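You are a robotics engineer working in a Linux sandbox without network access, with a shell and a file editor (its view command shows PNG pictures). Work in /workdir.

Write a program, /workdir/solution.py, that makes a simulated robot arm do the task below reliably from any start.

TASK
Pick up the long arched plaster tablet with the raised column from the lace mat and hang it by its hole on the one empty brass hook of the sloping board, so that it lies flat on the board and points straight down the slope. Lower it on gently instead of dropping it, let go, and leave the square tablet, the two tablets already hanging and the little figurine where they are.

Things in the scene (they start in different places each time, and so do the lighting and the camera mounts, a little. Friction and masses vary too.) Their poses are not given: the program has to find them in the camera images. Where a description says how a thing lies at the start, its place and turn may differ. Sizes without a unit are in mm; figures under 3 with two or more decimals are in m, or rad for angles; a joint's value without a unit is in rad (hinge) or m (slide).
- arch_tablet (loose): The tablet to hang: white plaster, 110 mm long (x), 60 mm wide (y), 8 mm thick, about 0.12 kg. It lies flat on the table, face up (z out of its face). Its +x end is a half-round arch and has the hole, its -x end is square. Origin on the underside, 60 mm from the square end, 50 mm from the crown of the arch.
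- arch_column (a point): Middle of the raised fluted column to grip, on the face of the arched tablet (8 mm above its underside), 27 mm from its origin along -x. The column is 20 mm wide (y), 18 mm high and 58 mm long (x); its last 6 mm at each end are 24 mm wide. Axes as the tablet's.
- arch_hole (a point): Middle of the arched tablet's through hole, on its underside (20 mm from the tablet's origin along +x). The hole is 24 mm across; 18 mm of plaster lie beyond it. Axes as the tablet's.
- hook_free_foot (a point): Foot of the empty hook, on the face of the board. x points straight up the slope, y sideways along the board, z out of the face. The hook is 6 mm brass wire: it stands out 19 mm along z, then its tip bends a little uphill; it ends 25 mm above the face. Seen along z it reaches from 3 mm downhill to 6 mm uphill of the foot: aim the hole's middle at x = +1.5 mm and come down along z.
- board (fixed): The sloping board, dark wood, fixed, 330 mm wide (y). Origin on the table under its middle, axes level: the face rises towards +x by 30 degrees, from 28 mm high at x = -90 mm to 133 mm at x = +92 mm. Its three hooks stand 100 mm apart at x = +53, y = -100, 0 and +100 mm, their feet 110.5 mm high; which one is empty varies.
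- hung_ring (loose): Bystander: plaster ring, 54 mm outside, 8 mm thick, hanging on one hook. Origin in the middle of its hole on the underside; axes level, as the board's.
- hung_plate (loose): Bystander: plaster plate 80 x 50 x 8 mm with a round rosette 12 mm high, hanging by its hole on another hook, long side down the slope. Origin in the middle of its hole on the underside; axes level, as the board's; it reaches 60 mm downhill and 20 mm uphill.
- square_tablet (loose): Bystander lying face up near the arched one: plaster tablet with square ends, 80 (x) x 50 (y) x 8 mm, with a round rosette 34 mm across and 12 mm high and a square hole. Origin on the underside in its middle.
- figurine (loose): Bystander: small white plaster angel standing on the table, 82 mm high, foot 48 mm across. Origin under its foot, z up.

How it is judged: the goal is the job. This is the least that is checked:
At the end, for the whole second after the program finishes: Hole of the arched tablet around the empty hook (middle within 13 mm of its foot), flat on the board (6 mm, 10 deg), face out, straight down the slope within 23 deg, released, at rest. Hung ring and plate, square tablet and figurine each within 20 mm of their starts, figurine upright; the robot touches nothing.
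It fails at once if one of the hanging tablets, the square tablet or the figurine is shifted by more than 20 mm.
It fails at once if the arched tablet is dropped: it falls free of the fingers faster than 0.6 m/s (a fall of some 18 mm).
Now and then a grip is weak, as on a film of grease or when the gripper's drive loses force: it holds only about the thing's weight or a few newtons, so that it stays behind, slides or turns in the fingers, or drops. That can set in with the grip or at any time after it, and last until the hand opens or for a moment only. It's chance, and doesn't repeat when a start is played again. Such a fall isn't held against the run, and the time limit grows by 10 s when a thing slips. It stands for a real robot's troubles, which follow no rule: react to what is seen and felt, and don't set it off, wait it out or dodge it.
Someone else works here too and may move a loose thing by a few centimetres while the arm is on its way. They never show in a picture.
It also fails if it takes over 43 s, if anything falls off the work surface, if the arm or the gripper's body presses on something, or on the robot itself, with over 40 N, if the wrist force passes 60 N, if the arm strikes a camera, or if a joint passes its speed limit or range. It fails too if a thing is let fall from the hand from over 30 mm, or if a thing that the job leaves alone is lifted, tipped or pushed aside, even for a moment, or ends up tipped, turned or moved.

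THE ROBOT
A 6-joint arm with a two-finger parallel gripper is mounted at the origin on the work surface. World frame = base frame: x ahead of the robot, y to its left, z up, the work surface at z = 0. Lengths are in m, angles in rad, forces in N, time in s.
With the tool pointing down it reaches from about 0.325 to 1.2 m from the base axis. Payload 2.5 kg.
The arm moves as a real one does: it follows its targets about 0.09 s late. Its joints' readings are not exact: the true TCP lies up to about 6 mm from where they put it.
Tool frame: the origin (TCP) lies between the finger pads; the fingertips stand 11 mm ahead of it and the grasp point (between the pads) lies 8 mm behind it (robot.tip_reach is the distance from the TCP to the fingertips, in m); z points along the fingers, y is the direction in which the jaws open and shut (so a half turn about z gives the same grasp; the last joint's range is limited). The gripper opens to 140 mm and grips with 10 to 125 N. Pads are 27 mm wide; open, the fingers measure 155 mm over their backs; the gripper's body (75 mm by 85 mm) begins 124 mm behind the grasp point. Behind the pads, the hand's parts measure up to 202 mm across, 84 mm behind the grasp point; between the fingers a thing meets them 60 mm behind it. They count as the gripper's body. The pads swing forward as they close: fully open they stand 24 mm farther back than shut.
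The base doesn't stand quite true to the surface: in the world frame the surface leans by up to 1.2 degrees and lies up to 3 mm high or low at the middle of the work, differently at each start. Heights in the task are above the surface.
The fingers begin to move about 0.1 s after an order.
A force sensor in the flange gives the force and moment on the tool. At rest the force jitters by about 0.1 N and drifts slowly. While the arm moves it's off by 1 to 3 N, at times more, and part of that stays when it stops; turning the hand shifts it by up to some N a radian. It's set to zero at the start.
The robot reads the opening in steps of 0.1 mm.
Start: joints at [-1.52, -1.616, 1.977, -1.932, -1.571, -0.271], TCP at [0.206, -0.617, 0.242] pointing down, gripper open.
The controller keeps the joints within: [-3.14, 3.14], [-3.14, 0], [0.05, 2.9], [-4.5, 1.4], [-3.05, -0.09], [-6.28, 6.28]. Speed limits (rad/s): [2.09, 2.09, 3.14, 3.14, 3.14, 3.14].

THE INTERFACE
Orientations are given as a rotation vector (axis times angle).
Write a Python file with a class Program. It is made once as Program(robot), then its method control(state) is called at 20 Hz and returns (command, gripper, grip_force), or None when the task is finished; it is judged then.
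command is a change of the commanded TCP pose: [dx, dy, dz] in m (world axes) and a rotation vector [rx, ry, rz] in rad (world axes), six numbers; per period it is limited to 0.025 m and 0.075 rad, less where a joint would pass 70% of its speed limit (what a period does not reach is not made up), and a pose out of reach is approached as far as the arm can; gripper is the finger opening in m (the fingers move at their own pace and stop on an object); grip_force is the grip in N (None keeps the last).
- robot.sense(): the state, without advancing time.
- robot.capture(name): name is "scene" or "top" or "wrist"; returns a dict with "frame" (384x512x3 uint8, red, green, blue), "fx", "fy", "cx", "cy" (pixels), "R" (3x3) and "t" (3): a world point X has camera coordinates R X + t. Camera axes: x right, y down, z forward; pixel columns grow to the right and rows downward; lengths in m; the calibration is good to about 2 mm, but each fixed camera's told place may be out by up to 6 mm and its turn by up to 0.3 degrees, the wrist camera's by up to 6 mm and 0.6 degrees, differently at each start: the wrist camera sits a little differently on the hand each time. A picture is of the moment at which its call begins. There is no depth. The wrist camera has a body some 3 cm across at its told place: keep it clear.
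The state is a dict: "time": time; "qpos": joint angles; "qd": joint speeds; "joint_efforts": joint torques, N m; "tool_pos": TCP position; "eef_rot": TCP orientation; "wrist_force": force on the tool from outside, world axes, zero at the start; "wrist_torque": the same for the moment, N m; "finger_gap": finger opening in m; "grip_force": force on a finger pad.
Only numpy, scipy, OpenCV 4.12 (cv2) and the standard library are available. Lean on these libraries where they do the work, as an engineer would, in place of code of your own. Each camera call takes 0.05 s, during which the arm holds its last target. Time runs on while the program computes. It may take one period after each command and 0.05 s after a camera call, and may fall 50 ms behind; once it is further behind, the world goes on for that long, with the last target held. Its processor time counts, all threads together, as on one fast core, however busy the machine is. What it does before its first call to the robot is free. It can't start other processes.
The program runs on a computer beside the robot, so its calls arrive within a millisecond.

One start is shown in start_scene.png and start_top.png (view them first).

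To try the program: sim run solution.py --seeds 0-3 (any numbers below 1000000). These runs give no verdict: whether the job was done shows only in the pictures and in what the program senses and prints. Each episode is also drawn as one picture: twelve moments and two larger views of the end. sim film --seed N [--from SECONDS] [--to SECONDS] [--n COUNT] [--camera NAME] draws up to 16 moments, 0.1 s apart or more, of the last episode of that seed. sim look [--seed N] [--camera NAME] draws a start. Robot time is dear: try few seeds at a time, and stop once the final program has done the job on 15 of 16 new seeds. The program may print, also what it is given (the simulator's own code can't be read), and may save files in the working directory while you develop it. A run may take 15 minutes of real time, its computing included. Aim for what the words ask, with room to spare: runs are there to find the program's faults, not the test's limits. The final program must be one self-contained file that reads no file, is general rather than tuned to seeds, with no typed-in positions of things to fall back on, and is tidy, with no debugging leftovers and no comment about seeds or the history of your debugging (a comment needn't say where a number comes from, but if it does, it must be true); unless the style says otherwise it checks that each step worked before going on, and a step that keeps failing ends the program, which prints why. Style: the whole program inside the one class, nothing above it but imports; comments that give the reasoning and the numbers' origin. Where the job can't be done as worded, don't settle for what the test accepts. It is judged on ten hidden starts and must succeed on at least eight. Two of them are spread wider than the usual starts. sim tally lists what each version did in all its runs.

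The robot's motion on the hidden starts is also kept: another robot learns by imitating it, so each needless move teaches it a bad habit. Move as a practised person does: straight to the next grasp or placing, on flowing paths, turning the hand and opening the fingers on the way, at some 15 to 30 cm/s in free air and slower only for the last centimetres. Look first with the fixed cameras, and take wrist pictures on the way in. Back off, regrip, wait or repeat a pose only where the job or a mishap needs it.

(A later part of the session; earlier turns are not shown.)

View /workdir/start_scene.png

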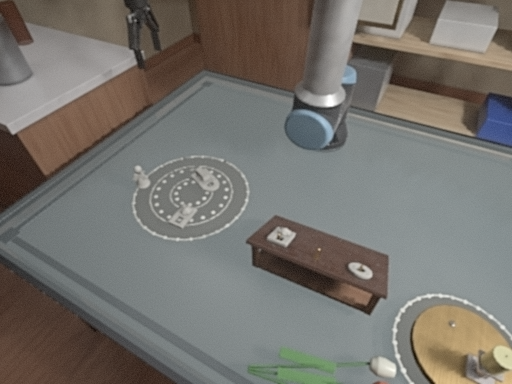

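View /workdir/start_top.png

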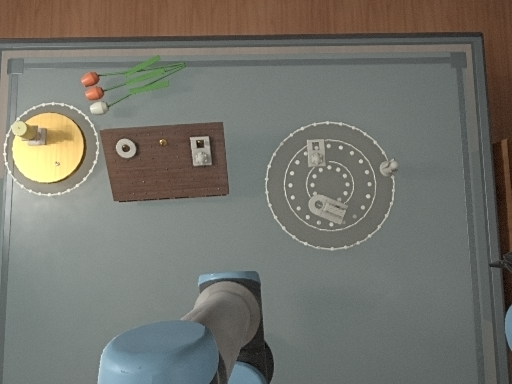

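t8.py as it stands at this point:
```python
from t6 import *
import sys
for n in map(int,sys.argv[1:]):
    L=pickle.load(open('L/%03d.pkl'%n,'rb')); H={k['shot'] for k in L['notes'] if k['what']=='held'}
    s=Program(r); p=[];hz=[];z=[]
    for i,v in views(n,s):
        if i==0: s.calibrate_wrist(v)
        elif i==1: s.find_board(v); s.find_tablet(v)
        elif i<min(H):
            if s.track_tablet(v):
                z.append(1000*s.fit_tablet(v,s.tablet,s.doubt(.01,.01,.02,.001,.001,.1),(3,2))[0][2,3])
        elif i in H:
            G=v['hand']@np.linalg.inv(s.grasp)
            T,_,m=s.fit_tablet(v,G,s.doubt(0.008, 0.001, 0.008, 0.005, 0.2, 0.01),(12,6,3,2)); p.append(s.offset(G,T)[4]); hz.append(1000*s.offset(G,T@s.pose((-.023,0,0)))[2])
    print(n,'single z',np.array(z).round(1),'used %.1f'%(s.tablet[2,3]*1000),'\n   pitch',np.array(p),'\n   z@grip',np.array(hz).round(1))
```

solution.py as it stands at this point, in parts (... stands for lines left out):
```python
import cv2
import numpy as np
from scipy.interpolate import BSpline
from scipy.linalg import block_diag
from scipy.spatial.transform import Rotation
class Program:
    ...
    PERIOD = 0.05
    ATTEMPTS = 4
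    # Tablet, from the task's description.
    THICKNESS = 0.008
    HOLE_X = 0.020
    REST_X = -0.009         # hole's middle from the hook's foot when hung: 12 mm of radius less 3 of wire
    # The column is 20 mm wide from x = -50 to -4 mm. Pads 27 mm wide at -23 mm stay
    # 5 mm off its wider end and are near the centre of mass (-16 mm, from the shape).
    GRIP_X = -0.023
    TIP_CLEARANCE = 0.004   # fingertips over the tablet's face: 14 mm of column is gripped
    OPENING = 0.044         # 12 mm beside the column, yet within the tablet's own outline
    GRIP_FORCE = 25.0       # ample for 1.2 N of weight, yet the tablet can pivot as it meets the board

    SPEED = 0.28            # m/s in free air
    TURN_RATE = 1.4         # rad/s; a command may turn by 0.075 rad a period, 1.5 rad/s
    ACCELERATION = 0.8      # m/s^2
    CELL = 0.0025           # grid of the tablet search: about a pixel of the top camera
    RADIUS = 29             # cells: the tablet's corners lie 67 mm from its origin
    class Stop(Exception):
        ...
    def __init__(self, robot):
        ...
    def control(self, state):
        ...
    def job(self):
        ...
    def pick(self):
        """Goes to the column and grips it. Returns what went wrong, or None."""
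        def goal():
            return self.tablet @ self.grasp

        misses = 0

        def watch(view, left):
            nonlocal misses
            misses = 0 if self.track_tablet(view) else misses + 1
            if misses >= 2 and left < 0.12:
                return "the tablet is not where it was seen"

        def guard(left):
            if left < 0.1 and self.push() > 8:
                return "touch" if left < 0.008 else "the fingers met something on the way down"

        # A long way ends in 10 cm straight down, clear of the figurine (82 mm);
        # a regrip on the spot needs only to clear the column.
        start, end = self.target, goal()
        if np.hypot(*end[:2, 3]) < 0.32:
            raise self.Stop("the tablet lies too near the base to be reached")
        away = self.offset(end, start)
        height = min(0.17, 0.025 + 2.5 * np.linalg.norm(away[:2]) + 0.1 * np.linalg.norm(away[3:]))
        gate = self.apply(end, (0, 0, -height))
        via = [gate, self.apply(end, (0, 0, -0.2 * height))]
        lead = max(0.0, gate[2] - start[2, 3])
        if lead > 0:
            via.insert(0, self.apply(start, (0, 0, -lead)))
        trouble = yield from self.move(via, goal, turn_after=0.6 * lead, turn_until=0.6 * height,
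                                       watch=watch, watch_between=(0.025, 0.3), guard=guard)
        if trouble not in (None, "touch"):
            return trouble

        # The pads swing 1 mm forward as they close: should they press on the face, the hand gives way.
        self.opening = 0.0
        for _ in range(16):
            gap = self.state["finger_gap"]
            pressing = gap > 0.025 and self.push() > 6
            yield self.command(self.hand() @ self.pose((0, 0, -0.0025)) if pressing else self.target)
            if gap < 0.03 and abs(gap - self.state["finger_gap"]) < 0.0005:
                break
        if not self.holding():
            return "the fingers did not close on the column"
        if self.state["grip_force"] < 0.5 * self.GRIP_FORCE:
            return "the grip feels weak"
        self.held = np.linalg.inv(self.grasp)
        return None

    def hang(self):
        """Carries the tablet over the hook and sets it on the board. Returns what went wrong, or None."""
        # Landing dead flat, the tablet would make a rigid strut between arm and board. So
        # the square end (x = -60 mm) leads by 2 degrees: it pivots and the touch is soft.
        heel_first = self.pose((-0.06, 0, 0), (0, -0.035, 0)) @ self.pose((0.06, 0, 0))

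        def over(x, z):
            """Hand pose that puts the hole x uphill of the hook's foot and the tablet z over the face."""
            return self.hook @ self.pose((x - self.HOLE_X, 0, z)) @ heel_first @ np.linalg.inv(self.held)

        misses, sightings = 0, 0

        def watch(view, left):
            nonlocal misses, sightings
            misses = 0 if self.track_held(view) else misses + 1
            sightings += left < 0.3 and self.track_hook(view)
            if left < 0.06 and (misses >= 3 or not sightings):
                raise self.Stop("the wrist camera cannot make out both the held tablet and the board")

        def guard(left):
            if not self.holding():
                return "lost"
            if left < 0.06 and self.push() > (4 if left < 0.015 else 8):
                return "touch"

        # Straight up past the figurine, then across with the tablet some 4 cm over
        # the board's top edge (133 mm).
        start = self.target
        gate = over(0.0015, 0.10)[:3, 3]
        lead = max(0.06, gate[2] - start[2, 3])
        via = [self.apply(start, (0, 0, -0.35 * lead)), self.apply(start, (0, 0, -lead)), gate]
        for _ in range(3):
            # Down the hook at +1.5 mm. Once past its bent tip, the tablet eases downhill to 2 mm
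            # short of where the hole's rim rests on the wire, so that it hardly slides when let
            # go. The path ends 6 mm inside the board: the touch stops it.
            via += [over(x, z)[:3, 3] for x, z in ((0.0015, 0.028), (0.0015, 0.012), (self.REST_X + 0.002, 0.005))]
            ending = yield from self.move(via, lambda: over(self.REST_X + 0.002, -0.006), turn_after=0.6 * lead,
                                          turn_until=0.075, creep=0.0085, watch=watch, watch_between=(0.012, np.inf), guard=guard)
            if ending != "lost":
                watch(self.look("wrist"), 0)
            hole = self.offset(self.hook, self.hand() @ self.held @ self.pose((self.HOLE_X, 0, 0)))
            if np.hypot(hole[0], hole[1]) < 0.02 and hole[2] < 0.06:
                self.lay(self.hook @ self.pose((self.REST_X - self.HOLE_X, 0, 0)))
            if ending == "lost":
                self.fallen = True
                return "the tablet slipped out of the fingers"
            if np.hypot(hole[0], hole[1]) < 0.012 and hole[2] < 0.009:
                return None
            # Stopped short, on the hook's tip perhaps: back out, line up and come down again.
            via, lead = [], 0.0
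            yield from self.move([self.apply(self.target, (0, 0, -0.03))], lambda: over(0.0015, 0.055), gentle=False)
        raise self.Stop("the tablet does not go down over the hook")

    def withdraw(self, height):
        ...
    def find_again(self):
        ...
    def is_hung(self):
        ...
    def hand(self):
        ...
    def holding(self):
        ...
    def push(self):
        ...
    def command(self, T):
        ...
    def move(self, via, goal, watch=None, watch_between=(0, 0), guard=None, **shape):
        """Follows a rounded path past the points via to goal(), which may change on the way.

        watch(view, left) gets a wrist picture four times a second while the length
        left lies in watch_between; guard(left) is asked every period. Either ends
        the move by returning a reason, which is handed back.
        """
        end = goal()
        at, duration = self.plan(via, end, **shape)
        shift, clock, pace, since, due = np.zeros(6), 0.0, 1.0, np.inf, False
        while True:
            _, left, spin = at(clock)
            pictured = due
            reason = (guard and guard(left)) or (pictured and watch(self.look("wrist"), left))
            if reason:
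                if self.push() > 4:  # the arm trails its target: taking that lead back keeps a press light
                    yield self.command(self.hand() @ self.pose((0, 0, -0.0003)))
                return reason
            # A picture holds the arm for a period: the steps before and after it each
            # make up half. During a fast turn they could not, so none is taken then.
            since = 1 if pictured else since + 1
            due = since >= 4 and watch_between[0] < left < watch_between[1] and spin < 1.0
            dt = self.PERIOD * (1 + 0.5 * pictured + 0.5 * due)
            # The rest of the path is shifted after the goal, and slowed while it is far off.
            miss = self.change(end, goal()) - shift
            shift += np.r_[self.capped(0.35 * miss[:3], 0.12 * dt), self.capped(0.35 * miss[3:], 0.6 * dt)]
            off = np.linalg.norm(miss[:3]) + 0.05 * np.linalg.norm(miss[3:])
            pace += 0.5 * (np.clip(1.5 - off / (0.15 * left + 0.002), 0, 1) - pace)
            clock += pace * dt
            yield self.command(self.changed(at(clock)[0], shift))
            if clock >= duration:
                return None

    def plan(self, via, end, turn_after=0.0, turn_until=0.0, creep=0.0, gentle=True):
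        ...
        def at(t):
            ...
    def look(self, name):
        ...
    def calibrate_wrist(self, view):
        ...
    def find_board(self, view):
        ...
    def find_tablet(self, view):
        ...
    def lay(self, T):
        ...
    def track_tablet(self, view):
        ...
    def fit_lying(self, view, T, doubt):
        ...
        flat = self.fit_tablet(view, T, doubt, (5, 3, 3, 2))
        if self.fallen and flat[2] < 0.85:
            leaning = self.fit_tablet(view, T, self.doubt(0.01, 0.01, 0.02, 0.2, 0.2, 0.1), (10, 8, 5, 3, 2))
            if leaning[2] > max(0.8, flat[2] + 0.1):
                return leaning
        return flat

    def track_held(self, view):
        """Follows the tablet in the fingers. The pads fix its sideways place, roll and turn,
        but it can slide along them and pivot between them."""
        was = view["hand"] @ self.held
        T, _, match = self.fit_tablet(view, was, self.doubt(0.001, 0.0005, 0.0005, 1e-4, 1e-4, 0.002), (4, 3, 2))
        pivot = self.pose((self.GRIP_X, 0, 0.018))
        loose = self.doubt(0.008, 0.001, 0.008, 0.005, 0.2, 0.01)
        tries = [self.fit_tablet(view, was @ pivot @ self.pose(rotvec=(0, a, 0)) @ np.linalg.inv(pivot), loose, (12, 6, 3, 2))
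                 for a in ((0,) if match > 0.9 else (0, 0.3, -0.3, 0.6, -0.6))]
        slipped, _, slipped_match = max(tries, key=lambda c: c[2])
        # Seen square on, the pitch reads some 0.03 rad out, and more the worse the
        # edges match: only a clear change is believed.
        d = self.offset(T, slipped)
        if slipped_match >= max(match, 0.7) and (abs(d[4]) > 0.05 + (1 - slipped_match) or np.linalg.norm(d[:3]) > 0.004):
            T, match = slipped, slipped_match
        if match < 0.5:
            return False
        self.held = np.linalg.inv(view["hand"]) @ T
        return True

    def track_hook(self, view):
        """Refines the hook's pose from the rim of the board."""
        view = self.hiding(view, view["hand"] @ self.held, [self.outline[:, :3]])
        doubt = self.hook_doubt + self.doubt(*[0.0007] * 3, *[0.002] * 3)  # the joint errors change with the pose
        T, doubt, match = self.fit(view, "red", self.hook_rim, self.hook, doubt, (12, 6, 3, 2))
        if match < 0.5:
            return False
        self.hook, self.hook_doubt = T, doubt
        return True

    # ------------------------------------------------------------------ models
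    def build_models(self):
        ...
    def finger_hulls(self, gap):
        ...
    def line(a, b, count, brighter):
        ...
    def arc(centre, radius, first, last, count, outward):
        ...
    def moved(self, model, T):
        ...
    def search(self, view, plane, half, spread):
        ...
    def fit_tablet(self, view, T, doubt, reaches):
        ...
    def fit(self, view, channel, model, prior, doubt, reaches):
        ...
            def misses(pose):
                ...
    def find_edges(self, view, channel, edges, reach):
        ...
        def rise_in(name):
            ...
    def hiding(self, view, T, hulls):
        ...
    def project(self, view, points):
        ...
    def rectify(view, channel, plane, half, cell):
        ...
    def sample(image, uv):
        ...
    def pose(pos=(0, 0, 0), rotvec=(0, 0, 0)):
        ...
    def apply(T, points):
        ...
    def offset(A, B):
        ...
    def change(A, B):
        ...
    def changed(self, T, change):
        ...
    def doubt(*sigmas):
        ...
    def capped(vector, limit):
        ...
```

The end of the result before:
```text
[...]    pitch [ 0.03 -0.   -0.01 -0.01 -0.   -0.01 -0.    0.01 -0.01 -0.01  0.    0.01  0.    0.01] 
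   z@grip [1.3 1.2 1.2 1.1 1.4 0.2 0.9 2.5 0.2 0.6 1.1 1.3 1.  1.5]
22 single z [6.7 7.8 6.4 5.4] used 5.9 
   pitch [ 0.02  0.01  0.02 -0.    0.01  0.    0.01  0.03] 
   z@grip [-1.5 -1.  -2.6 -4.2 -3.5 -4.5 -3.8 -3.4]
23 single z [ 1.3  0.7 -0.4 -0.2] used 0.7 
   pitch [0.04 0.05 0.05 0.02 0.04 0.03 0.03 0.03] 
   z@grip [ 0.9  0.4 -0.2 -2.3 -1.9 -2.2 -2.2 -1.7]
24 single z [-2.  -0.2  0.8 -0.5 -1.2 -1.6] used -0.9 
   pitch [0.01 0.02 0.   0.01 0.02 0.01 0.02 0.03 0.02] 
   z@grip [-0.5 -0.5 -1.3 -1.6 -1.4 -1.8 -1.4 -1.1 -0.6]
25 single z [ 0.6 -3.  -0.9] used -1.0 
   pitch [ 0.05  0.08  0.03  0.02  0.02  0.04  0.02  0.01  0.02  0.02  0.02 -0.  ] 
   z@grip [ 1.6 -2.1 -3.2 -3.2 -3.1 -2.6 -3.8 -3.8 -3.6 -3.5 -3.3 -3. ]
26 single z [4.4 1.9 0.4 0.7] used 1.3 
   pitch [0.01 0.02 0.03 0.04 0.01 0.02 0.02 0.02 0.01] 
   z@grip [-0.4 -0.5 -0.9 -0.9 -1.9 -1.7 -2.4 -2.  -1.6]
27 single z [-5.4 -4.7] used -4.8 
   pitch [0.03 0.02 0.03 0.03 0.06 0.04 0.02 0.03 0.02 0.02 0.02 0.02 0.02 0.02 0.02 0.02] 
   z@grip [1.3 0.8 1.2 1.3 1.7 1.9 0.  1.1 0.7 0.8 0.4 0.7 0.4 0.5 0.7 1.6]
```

```bash
cd /workdir; sed -i 's/self.doubt(0.001, 0.0005, 0.0005, 1e-4/self.doubt(0.001, 0.0005, 0.0012, 1e-4/; s/(0, -0.035, 0)/(0, -0.044, 0)/; s/leads by 2 degrees/leads by 2.5 degrees/' solution.py; cat solution.py devtail.py > dev.py; sim run dev.py --seeds 148,150,137,2,14,123,135 | sed 's/(forces.*limit)//' | grep -v drawn
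```

```text
seed 148: ran (8.91 s, 0.51 s of it while the program computed)
  peaks : {'wrist_N': 54.4, 'joint_speed': 0.38}
  printed:
    log 30
    3.91 grip gap=18.6 g=24.6 push=1.7
    7.56 hang gmin=9.3 held=[-2.7 -1.4 64.1] h=[-8.4 -0.   0.4 -2.1 20.2  1.4]
seed 150: ran (11.92 s, 0.53 s of it while the program computed)
  peaks : {'wrist_N': 14.28, 'joint_speed': 0.46}
  printed:
    Stopped: the tablet does not go down over the hook
    log 31
    4.33 grip gap=18.4 g=25.1 push=1.6
seed 137: ran (10.27 s, 0.53 s of it while the program computed)
  peaks : {'wrist_N': 8.63, 'joint_speed': 0.49}; upsets: ['arch_tablet was moved 26 mm at 2.1 s']
  printed:
    8.9 s: the tablet hangs on the hook
    log 29
    4.33 grip gap=18.5 g=24.7 push=1.5
    8.12 hang gmin=24.5 held=[ 0.  -2.2 50.8] h=[ -6.2  -0.2   6.5   0.3 -39.6  -0.7]
    8.93 end h=[-7.7 -0.4  0.2 -1.2  1.7  1.5]
seed 2: ran (9.8 s, 0.45 s of it while the program computed)
  peaks : {'wrist_N': 6.47, 'joint_speed': 0.44}; upsets: ['arch_tablet was moved 19 mm at 2.4 s']
  printed:
    8.4 s: the tablet hangs on the hook
    log 32
    4.10 grip gap=18.6 g=24.7 push=1.2
    7.65 hang gmin=24.4 held=[0.3 1.2 0. ] h=[ -6.6   0.3   4.8  -0.4 -44.5   0.6]
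    8.45 end h=[-8.8  0.2  1.7 -0.4 -1.2  7.4]
seed 14: ran (10.49 s, 0.54 s of it while the program computed)
  peaks : {'wrist_N': 6.09, 'joint_speed': 0.48}
  printed:
    9.1 s: the tablet hangs on the hook
    log 34
    4.29 grip gap=18.6 g=24.7 push=1.8
    8.34 hang gmin=24.3 held=[-0.4 -1.1  0. ] h=[ -6.9  -0.    3.1  -0.3 -43.6   0.5]
    9.14 end h=[-8.2  0.1  1.  -0.9 -1.2 -0.4]
seed 123: ran (10.36 s, 0.56 s of it while the program computed)
  peaks : {'wrist_N': 6.7, 'joint_speed': 0.58}; upsets: ['arch_tablet was moved 18 mm at 1.4 s']
  printed:
    9.0 s: the tablet hangs on the hook
    log 33
    3.61 grip gap=18.6 g=24.9 push=1.3
    8.21 hang gmin=24.6 held=[ 0.3 -0.3  0. ] h=[ -6.6  -0.1   4.2  -0.5 -44.7   0.4]
    9.01 end h=[-8.1  0.3  0.1  0.1 -1.2  7.4]
seed 135: ran (9.99 s, 0.54 s of it while the program computed)
  peaks : {'wrist_N': 6.45, 'joint_speed': 0.59}
  printed:
    8.6 s: the tablet hangs on the hook
    log 35
    4.59 grip gap=18.6 g=24.8 push=1.7
    7.84 hang gmin=24.5 held=[-0.1  0.4  0. ] h=[ -6.4  -0.4   4.4   0.2 -43.8  -0.2]
    8.64 end h=[-7.5 -0.7  0.2 -1.   2.5  2.5]
7 run
```

```bash
cd /workdir; python3 show.py 30 ns 6.5 7.7 | tail -42;  python3 show.py 31 ns 6.9 7.8 | tail -62; python3 t8.py 29 30 31; python3 show.py 31 ri 11 12 14 15
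```

View /workdir/m.png

```text
 0.00 #1 find ok=1.0 t=[ 514.2 -245.2   -0.5   -0.    -0.1  982.5] q=0.96 n=4.0
 2.51 #2 track ok=1.0 d=[ 0.6  3.7 -2.2  0.1  0.4 -5. ] q=0.9 n=1.0
 2.76 #3 track ok=1.0 d=[ 0.5  3.9 -3.3  0.7  0.3 -6.4] q=0.91 n=1.0
 3.01 #4 track ok=0.0 d=[ 0.5  3.9 -3.3  0.7  0.3 -6.4] q=0.59 n=1.0
 3.91 #4 grip gap=18.63 g=24.62 push=1.72
 3.96 #5 held ok=1.0 d=[-0.9  0.4 -0.6  0.  -0.  -0.5] q=0.99 n=6.0
 4.21 #6 held ok=1.0 d=[-1.4  0.5 -0.8  0.  -0.  -0.7] q=0.88 n=6.0
 4.46 #7 held ok=1.0 d=[-0.8  0.4 -0.7  0.  -0.  -1. ] q=0.94 n=2.0
 4.46 #7 hook ok=1.0 d=[ -0.5  -0.3   0.3   9.3   2.4 -14.8] q=0.57 n=1.0
 5.31 #8 held ok=1.0 d=[-0.9  0.5 -1.4  0.  -0.  -1.1] q=1.0 n=2.0
 5.31 #8 hook ok=1.0 d=[ -1.6   0.6  -2.   12.5   6.5 -14.9] q=0.8 n=1.0
 5.56 #9 held ok=1.0 d=[-1.   0.5 -1.4  0.  -0.  -1.2] q=1.0 n=2.0
 5.56 #9 hook ok=1.0 d=[ -1.8   0.8  -2.4  13.8   5.9 -15.5] q=0.85 n=1.0
 5.81 #10 held ok=1.0 d=[-1.   0.4 -1.3  0.   0.  -1.2] q=1.0 n=2.0
 5.81 #10 hook ok=1.0 d=[ -2.    1.   -2.1  15.    4.5 -16. ] q=0.8 n=1.0
 6.06 #11 held ok=1.0 d=[-1.   0.4 -1.2  0.   0.  -1.2] q=1.0 n=2.0
 6.06 #11 hook ok=1.0 d=[ -2.    1.1  -1.9  15.3   3.5 -16.1] q=0.78 n=1.0
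 7.56 #12 held ok=1.0 d=[-2.7  0.4 -1.4  0.  64.1 -0.2] q=1.0 n=2.0
 7.56 #12 hook ok=1.0 d=[ -2.    0.9  -2.   16.7   3.1 -16.1] q=0.78 n=1.0
 7.56 #12 hang gmin=9.27 held=[-2.7 -1.4 64.1] h=[-8.4 -0.   0.4 -2.1 20.2  1.4]
 6.51 [513.5 -94.8 107.8] v  8 e [ 0.3 -0.1 -0.7] F [ 4.3 -0.8  0.9] gap 18.6 g 24.4 qd1 0.00 qd6 0.00
 6.56 [513.5 -94.8 107.5] v  7 e [ 0.3 -0.1 -0.6] F [ 4.3 -0.3  0.8] gap 18.6 g 24.4 qd1 0.00 qd6 0.00
 6.61 [513.6 -94.8 107.2] v  6 e [ 0.3 -0.1 -0.5] F [ 3.8 -0.1  0.7] gap 18.6 g 24.4 qd1 0.00 qd6 0.00
 6.66 [513.7 -94.8 106.9] v  6 e [ 0.3 -0.1 -0.5] F [4.1 0.2 0.8] gap 18.6 g 24.4 qd1 0.00 qd6 0.00
 6.71 [513.8 -94.8 106.7] v  5 e [ 0.3 -0.  -0.5] F [3.6 0.6 0.9] gap 18.6 g 24.4 qd1 0.00 qd6 0.00
 6.76 [513.8 -94.8 106.4] v  5 e [ 0.3 -0.  -0.5] F [ 4.3 -0.1  0.9] gap 18.6 g 24.4 qd1 0.00 qd6 0.00
 6.81 [513.9 -94.8 106.2] v  5 e [ 0.3 -0.1 -0.5] F [ 4.  -0.1  1.4] gap 18.6 g 24.4 qd1 0.00 qd6 0.00
 6.86 [514.  -94.8 106. ] v  5 e [ 0.3 -0.  -0.5] F [3.5 0.3 2.1] gap 18.6 g 24.5 qd1 0.00 qd6 0.00
 6.91 [514.1 -94.8 105.8] v  5 e [ 0.3 -0.  -0.5] F [4.4 0.  1.3] gap 18.6 g 24.1 qd1 0.01 qd6 0.00
 6.96 [514.2 -94.8 105.5] v  5 e [ 0.3 -0.  -0.5] F [ 5.5 -0.1  1.7] gap 19.2 g 13.4 qd1 0.00 qd6 0.00
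 7.01 [514.3 -94.8 105.3] v  5 e [ 0.3 -0.  -0.6] F [ 4.5 -0.3  2.2] gap 19.4 g 10.2 qd1 0.00 qd6 0.00
 7.06 [514.4 -94.8 105.1] v  5 e [ 0.3 -0.  -0.6] F [ 3.6 -0.8  3.1] gap 19.4 g 9.3 qd1 0.00 qd6 0.01
 7.11 [514.5 -94.8 104.9] v  5 e [ 0.2  0.  -0.6] F [ 3.7 -0.1  3. ] gap 19.4 g 9.3 qd1 0.00 qd6 0.00
 7.16 [514.6 -94.8 104.7] v  5 e [ 0.2  0.  -0.6] F [3.9 0.4 3.2] gap 19.4 g 9.3 qd1 0.00 qd6 0.01
 7.21 [514.7 -94.8 104.5] v  5 e [ 0.2 -0.  -0.6] F [4.1 0.1 3. ] gap 19.4 g 9.3 qd1 0.00 qd6 0.00
 7.26 [514.8 -94.8 104.2] v  5 e [ 0.2 -0.  -0.6] F [ 3.8 -0.2  2.9] gap 19.4 g 9.3 qd1 0.01 qd6 0.01
 7.31 [514.9 -94.8 104. ] v  5 e [ 0.2 -0.  -0.6] F [4.2 0.4 2.9] gap 19.4 g 9.3 qd1 0.01 qd6 0.01
 7.36 [515.  -94.8 103.8] v  5 e [ 0.2 -0.  -0.6] F [4.4 0.3 2.9] gap 19.4 g 9.3 qd1 0.00 qd6 0.01
 7.41 [515.1 -94.8 103.5] v  5 e [ 0.2 -0.  -0.6] F [4.3 0.3 2.6] gap 19.4 g 9.3 qd1 0.01 qd6 0.01
 7.46 [515.2 -94.7 103.3] v  5 e [ 0.3 -0.  -0.6] F [3.7 0.1 2.7] gap 19.4 g 9.3 qd1 0.01 qd6 0.01
 7.51 [515.4 -94.9 103.3] v  5 e [-0.2 -0.   0.3] F [-27.5   6.4  30.9] gap 18.5 g 30.3 qd1 0.01 qd6 0.01
 7.56 [515.4 -95.  103.3] v  2 e [-0.2  0.1  0.3] F [-44.   10.5  45.1] gap 18.5 g 32.2 qd1 -0.00 qd6 -0.00
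 0.00 #0 mount m=[-0.2  0.8  2.7  2.3  0.9 -4.9] q=1.0 n=1.0
 0.00 #1 board b=[ 661.4  -43.   109.8  -17.7 -521.7  -63.4] q=0.83 n=1.0
 0.00 #1 find ok=1.0 t=[  577.3  -190.5     0.3    -0.4    -0.2 -1860.6] q=0.9 n=4.0
 2.33 #2 track ok=0.0 d=[ 0.  0. -0. -0. -0. -0.] q=0.41 n=1.0
 2.58 #3 track ok=0.0 d=[ 0.  0. -0. -0. -0. -0.] q=0.61 n=1.0
 2.83 #4 track ok=1.0 d=[ 0.1 -0.1  6.3  0.5  2.4 -5.2] q=0.92 n=1.0
 3.08 #5 track ok=1.0 d=[ -0.1   0.1   6.6  -0.2   3.5 -12.5] q=0.89 n=1.0
 3.33 #6 track ok=1.0 d=[-0.3 -0.   6.3 -0.2  5.1 -8.8] q=0.9 n=1.0
 4.33 #6 grip gap=18.36 g=25.06 push=1.61
 4.38 #7 held ok=1.0 d=[-1.  -0.2 -4.6 -1.6 96.1 -7.6] q=0.9 n=6.0
 4.62 #8 held ok=1.0 d=[-0.9 -0.1 -4.  -1.6 96.1 -7.8] q=0.93 n=2.0
 4.88 #9 held ok=1.0 d=[-1.1 -0.1 -3.8 -1.6 96.1 -8.1] q=0.97 n=2.0
 4.88 #9 hook ok=0.0 d=[ 0. -0.  0. -0. -0.  0.] q=0.0 n=1.0
 6.33 #10 held ok=1.0 d=[-0.3  0.4 -4.7 -1.6 96.1 -7.5] q=0.98 n=2.0
 6.33 #10 hook ok=1.0 d=[ 1.8  0.4 -5.6 -4.8 -2.4  1.5] q=0.93 n=1.0
 6.58 #11 held ok=1.0 d=[-0.3  0.3 -5.1 -1.6 96.1 -7. ] q=0.99 n=2.0
 6.58 #11 hook ok=1.0 d=[ 1.6  0.9 -4.9 -8.7 -2.6  0.9] q=0.87 n=1.0
 6.83 #12 held ok=1.0 d=[-0.3  0.2 -5.6 -1.6 96.1 -6.6] q=1.0 n=2.0
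 6.83 #12 hook ok=1.0 d=[  1.3   1.1  -4.  -12.9  -2.7   0.5] q=0.83 n=1.0
 7.08 #13 held ok=1.0 d=[-0.6  0.2 -6.  -1.5 96.1 -6.2] q=1.0 n=2.0
 7.08 #13 hook ok=1.0 d=[  1.2   1.2  -3.7 -13.6  -3.6   0.7] q=0.82 n=1.0
 7.67 #14 held ok=1.0 d=[-0.4  0.2 -6.  -1.5 96.1 -5.8] q=1.0 n=2.0
 7.67 #14 hook ok=1.0 d=[  1.3   1.6  -3.3 -14.1  -3.8   0.9] q=0.9 n=1.0
 7.92 #15 held ok=1.0 d=[-0.4  0.2 -6.  -1.5 96.1 -5.5] q=0.99 n=2.0
 7.92 #15 hook ok=1.0 d=[  1.3   1.5  -3.2 -14.6  -4.3   0.4] q=0.87 n=1.0
 8.18 #16 held ok=1.0 d=[-0.4  0.1 -6.  -1.5 96.1 -5.3] q=1.0 n=2.0
 8.18 #16 hook ok=1.0 d=[  1.3   1.4  -3.2 -15.1  -5.    0.6] q=0.83 n=1.0
 8.43 #17 held ok=1.0 d=[-0.4  0.1 -6.  -1.5 96.1 -5.1] q=1.0 n=2.0
 8.43 #17 hook ok=1.0 d=[  1.3   1.2  -3.1 -15.3  -5.4   0.7] q=0.82 n=1.0
 8.57 #18 held ok=1.0 d=[-0.8  0.1 -6.2 -1.5 96.1 -5. ] q=1.0 n=2.0
 8.57 #18 hook ok=1.0 d=[  1.1   1.3  -3.  -15.3  -5.7   0.6] q=0.8 n=1.0
 9.18 #19 held ok=1.0 d=[-0.6  0.2 -6.2 -1.5 96.1 -4.9] q=1.0 n=2.0
 9.18 #19 hook ok=1.0 d=[  1.3   1.6  -2.9 -14.5  -6.3   0.7] q=0.9 n=1.0
 9.43 #20 held ok=1.0 d=[-0.6  0.1 -6.1 -1.5 96.1 -4.7] q=1.0 n=2.0
 9.43 #20 hook ok=1.0 d=[  1.3   1.5  -2.9 -15.3  -6.5   0.4] q=0.88 n=1.0
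 9.68 #21 held ok=1.0 d=[-0.6  0.1 -6.2 -1.5 96.1 -4.6] q=1.0 n=2.0
 9.68 #21 hook ok=1.0 d=[  1.3   1.5  -2.9 -15.5  -6.5   0.6] q=0.83 n=1.0
 9.93 #22 held ok=1.0 d=[-0.6  0.1 -6.2 -1.5 96.1 -4.5] q=1.0 n=2.0
 9.93 #22 hook ok=1.0 d=[  1.2   1.4  -2.8 -15.6  -6.7   0.5] q=0.82 n=1.0
10.07 #23 held ok=1.0 d=[-0.8  0.1 -6.3 -1.5 96.1 -4.5] q=1.0 n=2.0
10.07 #23 hook ok=1.0 d=[  1.2   1.4  -2.8 -15.6  -6.7   0.5] q=0.8 n=1.0
 6.92 [605.3 -38.9 115.6] v 44 e [-1.1  0.4 -3.1] F [-2.3  0.5 -1. ] gap 18.4 g 24.9 qd1 0.01 qd6 0.01
 6.97 [605.  -38.8 114.4] v 26 e [-1.2  0.4 -2.8] F [-3.   0.7  1.9] gap 18.4 g 25.2 qd1 0.02 qd6 0.02
 7.03 [604.8 -38.7 113.6] v 17 e [-0.2  0.   0.2] F [-5.9  1.8 11.5] gap 18.4 g 25.9 qd1 0.01 qd6 0.01
 7.08 [604.9 -38.8 113.4] v  4 e [-0.9  0.1  1.2] F [-6.1  2.8 15.7] gap 18.4 g 26.3 qd1 0.00 qd6 0.00
 7.17 [604.7 -38.8 113.9] v  5 e [-2.5  0.3  3.1] F [-5.   0.8  1.8] gap 18.4 g 25.3 qd1 -0.01 qd6 -0.01
 7.22 [604.2 -38.8 114.3] v 13 e [-4.9  0.5  6.7] F [-2.1  0.2 -2.7] gap 18.4 g 24.9 qd1 -0.02 qd6 -0.02
 7.28 [602.9 -38.6 115.7] v 39 e [-7.4  0.7 11.1] F [-1.6 -0.5 -4. ] gap 18.4 g 24.9 qd1 -0.04 qd6 -0.03
 7.33 [600.6 -38.4 118.7] v 75 e [-9.5  1.  16. ] F [-2.3 -0.1 -3.2] gap 18.4 g 24.9 qd1 -0.06 qd6 -0.05
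 7.38 [597.3 -38.1 123.4] v115 e [-9.7  1.2 19.2] F [-1.1  0.4 -3.4] gap 18.4 g 24.9 qd1 -0.08 qd6 -0.06
 7.42 [593.4 -37.7 129.9] v152 e [-7.8  1.2 19. ] F [-1.8  0.6 -3.2] gap 18.4 g 24.9 qd1 -0.08 qd6 -0.07
 7.47 [589.7 -37.2 137.4] v168 e [-5.2  1.  16. ] F [-3.7  0.4 -1.7] gap 18.4 g 24.9 qd1 -0.06 qd6 -0.05
 7.53 [587.  -36.7 144.5] v152 e [-2.9  0.7 11.5] F [-3.2  0.5 -0.4] gap 18.4 g 24.9 qd1 -0.04 qd6 -0.03
 7.58 [585.4 -36.4 150.3] v120 e [-1.4  0.4  6.4] F [-3.6  0.2 -1.2] gap 18.4 g 24.9 qd1 -0.02 qd6 -0.01
 7.62 [584.7 -36.2 154.2] v 80 e [0.6 0.1 0.5] F [-2.9  0.2 -0.9] gap 18.4 g 24.9 qd1 -0.00 qd6 -0.00
 7.67 [584.4 -36.1 156.1] v 39 e [ 4.1 -0.2 -7.1] F [-3.3  0.8 -0.4] gap 18.4 g 24.9 qd1 0.01 qd6 0.00
 7.78 [585.3 -36.1 154.9] v 15 e [  6.4  -0.4 -11.6] F [-4.   0.6  0.5] gap 18.4 g 24.9 qd1 0.03 qd6 0.02
29 single z [ 1.4  1.  -1.3 -1.1] used 0.4 
   pitch [0.04 0.04 0.04 0.01 0.02 0.03 0.05 0.05] 
   z@grip [ 1.   1.4 -0.7 -1.5 -1.7 -1.4 -0.9 -1.2]
30 single z [-3.  -4.8] used -3.8 
   pitch [-0.02 -0.01  0.01  0.02  0.02  0.02  0.05  0.06] 
   z@grip [ 1.2 -1.3 -0.6 -1.7 -1.1 -0.9 -0.2  0. ]
31 single z [8.4 7.3 6.2] used 6.5 
   pitch [ 0.02  0.01  0.02 -0.    0.    0.    0.03  0.    0.01  0.01  0.01  0.03  0.02  0.02  0.02  0.02  0.03] 
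   z@grip [-1.7 -1.6 -1.9 -4.8 -4.5 -5.1 -5.  -4.7 -4.6 -5.  -4.9 -5.  -4.7 -4.6 -5.  -5.  -4.9]
```

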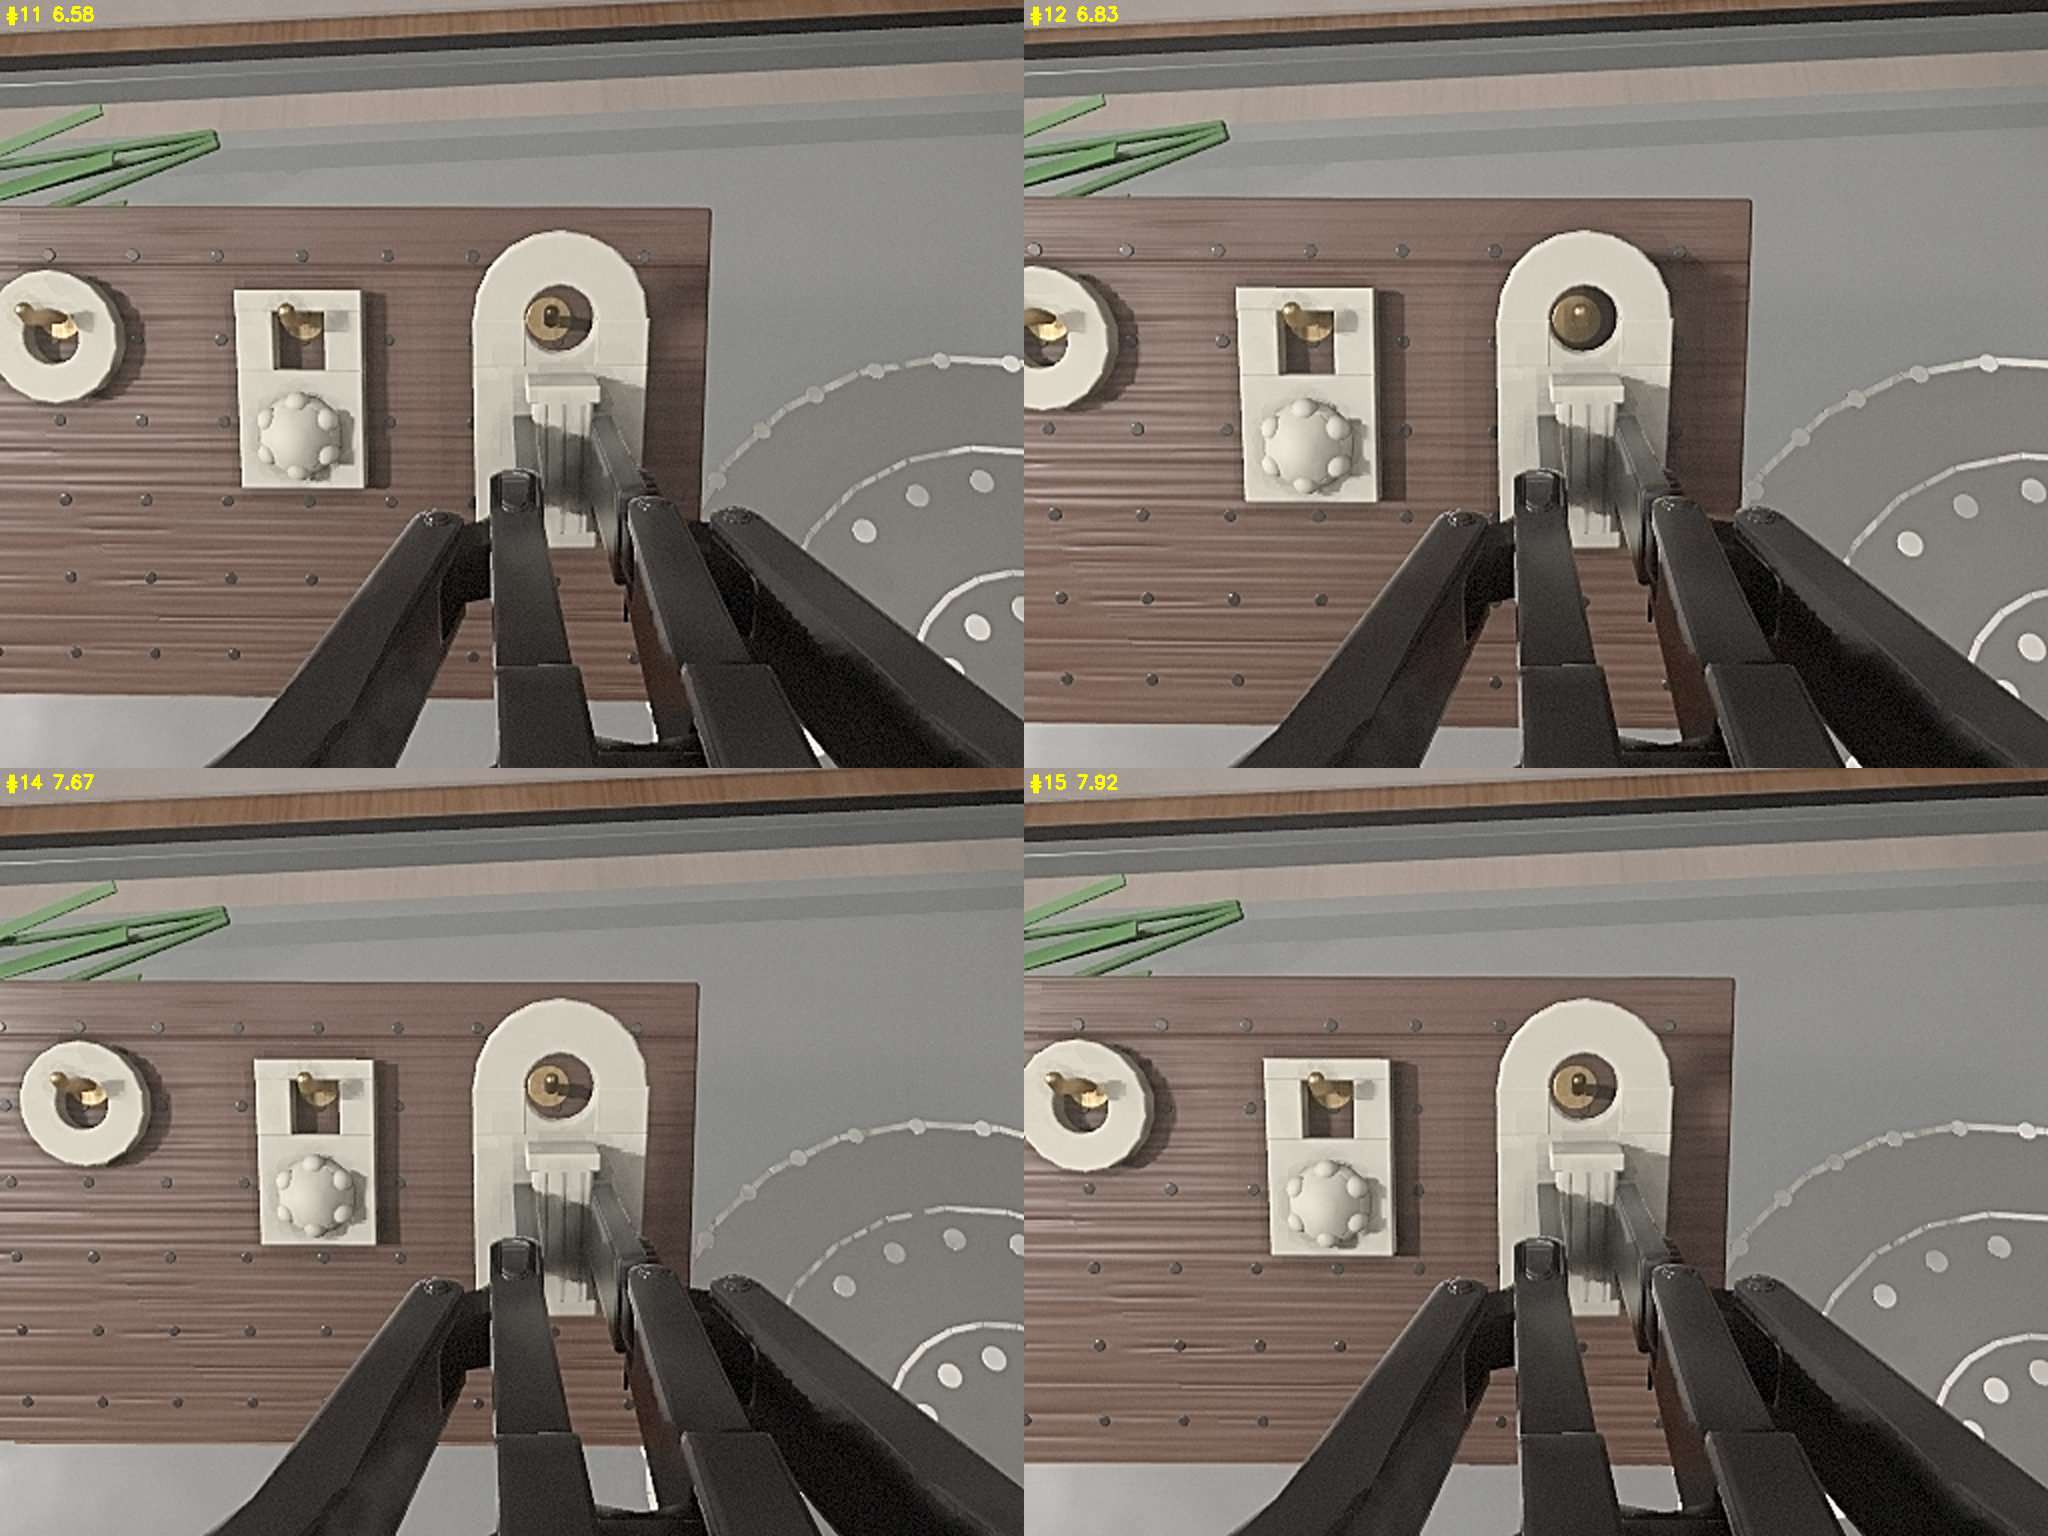

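```bash
cd /workdir; python3 - <<'E'
s=open('solution.py').read()
def rep(a,b):
    global s
    assert s.count(a)==1,a
    s=s.replace(a,b)
def between(a,b,new):
    global s
    s=s[:s.index(a)]+new+s[s.index(b):]
between("    def track_held","    def track_hook",'''    def track_held(self, view):
        """Follows the tablet in the fingers. The pads fix its sideways place, roll and turn,
        but it can slide along them and pivot between them."""
        def pivoted(T, angle):
            axis = np.array([self.GRIP_X, 0, 0.018])
            return T @ self.pose(axis, (0, angle, 0)) @ self.pose(-axis)

        was = view["hand"] @ self.held
        T, _, match = self.fit_tablet(view, was, self.doubt(0.001, 0.0005, 0.0012, 1e-4, 1e-4, 0.002), (4, 3, 2))
        loose = self.doubt(0.008, 0.001, 0.008, 0.005, 0.2, 0.01)
        tries = [self.fit_tablet(view, pivoted(was, a), loose, (12, 6, 3, 2))
                 for a in ((0,) if match > 0.9 else (0, 0.3, -0.3, 0.6, -0.6))]
        free, _, free_match = max(tries, key=lambda c: c[2])
        # Seen square on, the pitch is hard to read: to some 0.02 rad against dark wood, to 0.1
        # against lace. So a clean picture is half believed, a poor one only if it shows a clear slip.
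        d = self.offset(T, free)
        if free_match > max(match, 0.7) and (abs(d[4]) > 0.12 or np.linalg.norm(d[:3]) > 0.005):
            T, match = free, free_match
        elif free_match > 0.96:
            T = T @ self.pose(0.5 * d[:3], (0, 0.5 * d[4], 0))
        if match < 0.5:
            return False
        self.held = np.linalg.inv(view["hand"]) @ T
        return True

''')
rep("(0, -0.044, 0)","(0, -0.03, 0)"); rep("leads by 2.5 degrees","leads by about 2 degrees")
rep("""            if left < 0.06 and self.push() > (4 if left < 0.015 else 8):
""","""            # The slower the arm, the quieter the sensor. Creeping, it feels even the touch
            # of a tablet that a weak grip lets slide.
            if left < 0.06 and self.push() > (1.5 if left < 0.006 else 4 if left < 0.012 else 8):
""")
rep("The path ends 6 mm inside the board: the touch stops it.","The path ends 3 mm inside the board: the touch stops it.")
rep("0.002, -0.006)","0.002, -0.003)"); rep("creep=0.0085","creep=0.0055"); rep("watch_between=(0.012, np.inf)","watch_between=(0.009, np.inf)")
rep("hole[2] < 0.009","hole[2] < 0.010")
rep("""                return "touch" if left < 0.008 else "the fingers met something on the way down"
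""","""                return "touch"
""")
rep("""        if trouble not in (None, "touch"):
            return trouble
""","""        if trouble not in (None, "touch"):
            return trouble
        if np.linalg.norm(self.offset(goal(), self.target)[:3]) > 0.008:
            return "the fingers met something on the way down"
""")
rep("if self.push() > 4:  #","""if reason == "touch":  #""")
rep("TIP_CLEARANCE = 0.004   # fingertips over the tablet's face: 14 mm","TIP_CLEARANCE = 0.003   # fingertips over the tablet's face: 15 mm")
open('solution.py','w').write(s)
E
cat solution.py devtail.py > dev.py; sim run dev.py --seeds 148,150,137,131,2,9 | sed 's/(forces.*limit)//' | grep -v drawn
```

```text
seed 148: ran (10.44 s, 0.44 s of it while the program computed)
  peaks : {'wrist_N': 6.37, 'joint_speed': 0.38}
  printed:
    4.1 s: the tablet slipped out of the fingers
    9.1 s: the tablet hangs on the hook
    log 39
    3.84 grip gap=18.6 g=24.5 push=1.8
    4.14 hang gmin=5.8 held=[-0.8 -0.6 -0. ] h=[ -97.3 -130.5  -52.1  239.2  485.5  891.2]
    4.44 end h=[-107.6 -130.   -69.8  239.5  483.9  894.6]
    5.59 grip gap=18.6 g=24.5 push=2.1
    8.29 hang gmin=24.1 held=[-1.7 -2.2 67.5] h=[ -6.5   0.2   4.7  -1.1 -21.4  -0.2]
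    9.09 end h=[-8.2  0.2  0.1 -0.9  1.4  2.7]
seed 150: ran (9.51 s, 0.46 s of it while the program computed)
  peaks : {'wrist_N': 8.52, 'joint_speed': 0.47}
  printed:
    8.2 s: the tablet hangs on the hook
    log 37
    4.26 grip gap=18.4 g=25.0 push=1.2
    7.36 hang gmin=24.8 held=[-0.1 -4.6 16.2] h=[ -5.9  -0.2   5.4   0.3 -20.   -0. ]
    8.16 end h=[-8.4 -0.   1.9 -0.6 -1.5  6.7]
seed 137: ran (10.27 s, 0.47 s of it while the program computed)
  peaks : {'wrist_N': 5.4, 'joint_speed': 0.49}; upsets: ['arch_tablet was moved 26 mm at 2.0 s']
  printed:
    8.9 s: the tablet hangs on the hook
    log 36
    4.27 grip gap=18.6 g=24.7 push=1.3
    8.12 hang gmin=24.5 held=[ 0.2 -0.5 29.4] h=[ -6.4  -0.1   5.    0.5 -33.9  -0.7]
    8.92 end h=[-7.7 -0.5  0.2 -1.4  1.6  1.1]
seed 131: ran (9.33 s, 0.43 s of it while the program computed)
  peaks : {'wrist_N': 6.69, 'joint_speed': 0.59}
  printed:
    8.0 s: the tablet hangs on the hook
    log 38
    3.88 grip gap=18.5 g=25.0 push=1.7
    7.18 hang gmin=24.7 held=[-1.3 -3.8 19.2] h=[ -6.8  -1.1   3.4  -0.5 -27.5   3.1]
    7.98 end h=[-8.2 -2.1  0.2 -0.2  0.1  7.9]
seed 2: ran (9.76 s, 0.51 s of it while the program computed)
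  peaks : {'wrist_N': 5.97, 'joint_speed': 0.44}; upsets: ['arch_tablet was moved 19 mm at 2.5 s']
  printed:
    8.4 s: the tablet hangs on the hook
    log 40
    4.16 grip gap=18.8 g=24.7 push=1.9
    7.61 hang gmin=24.4 held=[0.4 1.3 2.2] h=[ -6.7   0.3   4.1  -0.3 -25.8   0.3]
    8.41 end h=[-8.8 -0.   1.6 -0.4 -1.7  7.3]
seed 9: ran (10.47 s, 0.53 s of it while the program computed)
  peaks : {'wrist_N': 5.38, 'joint_speed': 0.41}; upsets: ['arch_tablet was moved 22 mm at 2.6 s']
  printed:
    9.1 s: the tablet hangs on the hook
    log 41
    4.47 grip gap=18.6 g=24.7 push=1.5
    8.32 hang gmin=24.5 held=[ 0.4 -0.  19.6] h=[ -6.7  -0.3   4.    1.2 -35.8  -0.9]
    9.12 end h=[-7.9 -0.3 -0.9 -0.4 -1.9  2.7]
6 run
```

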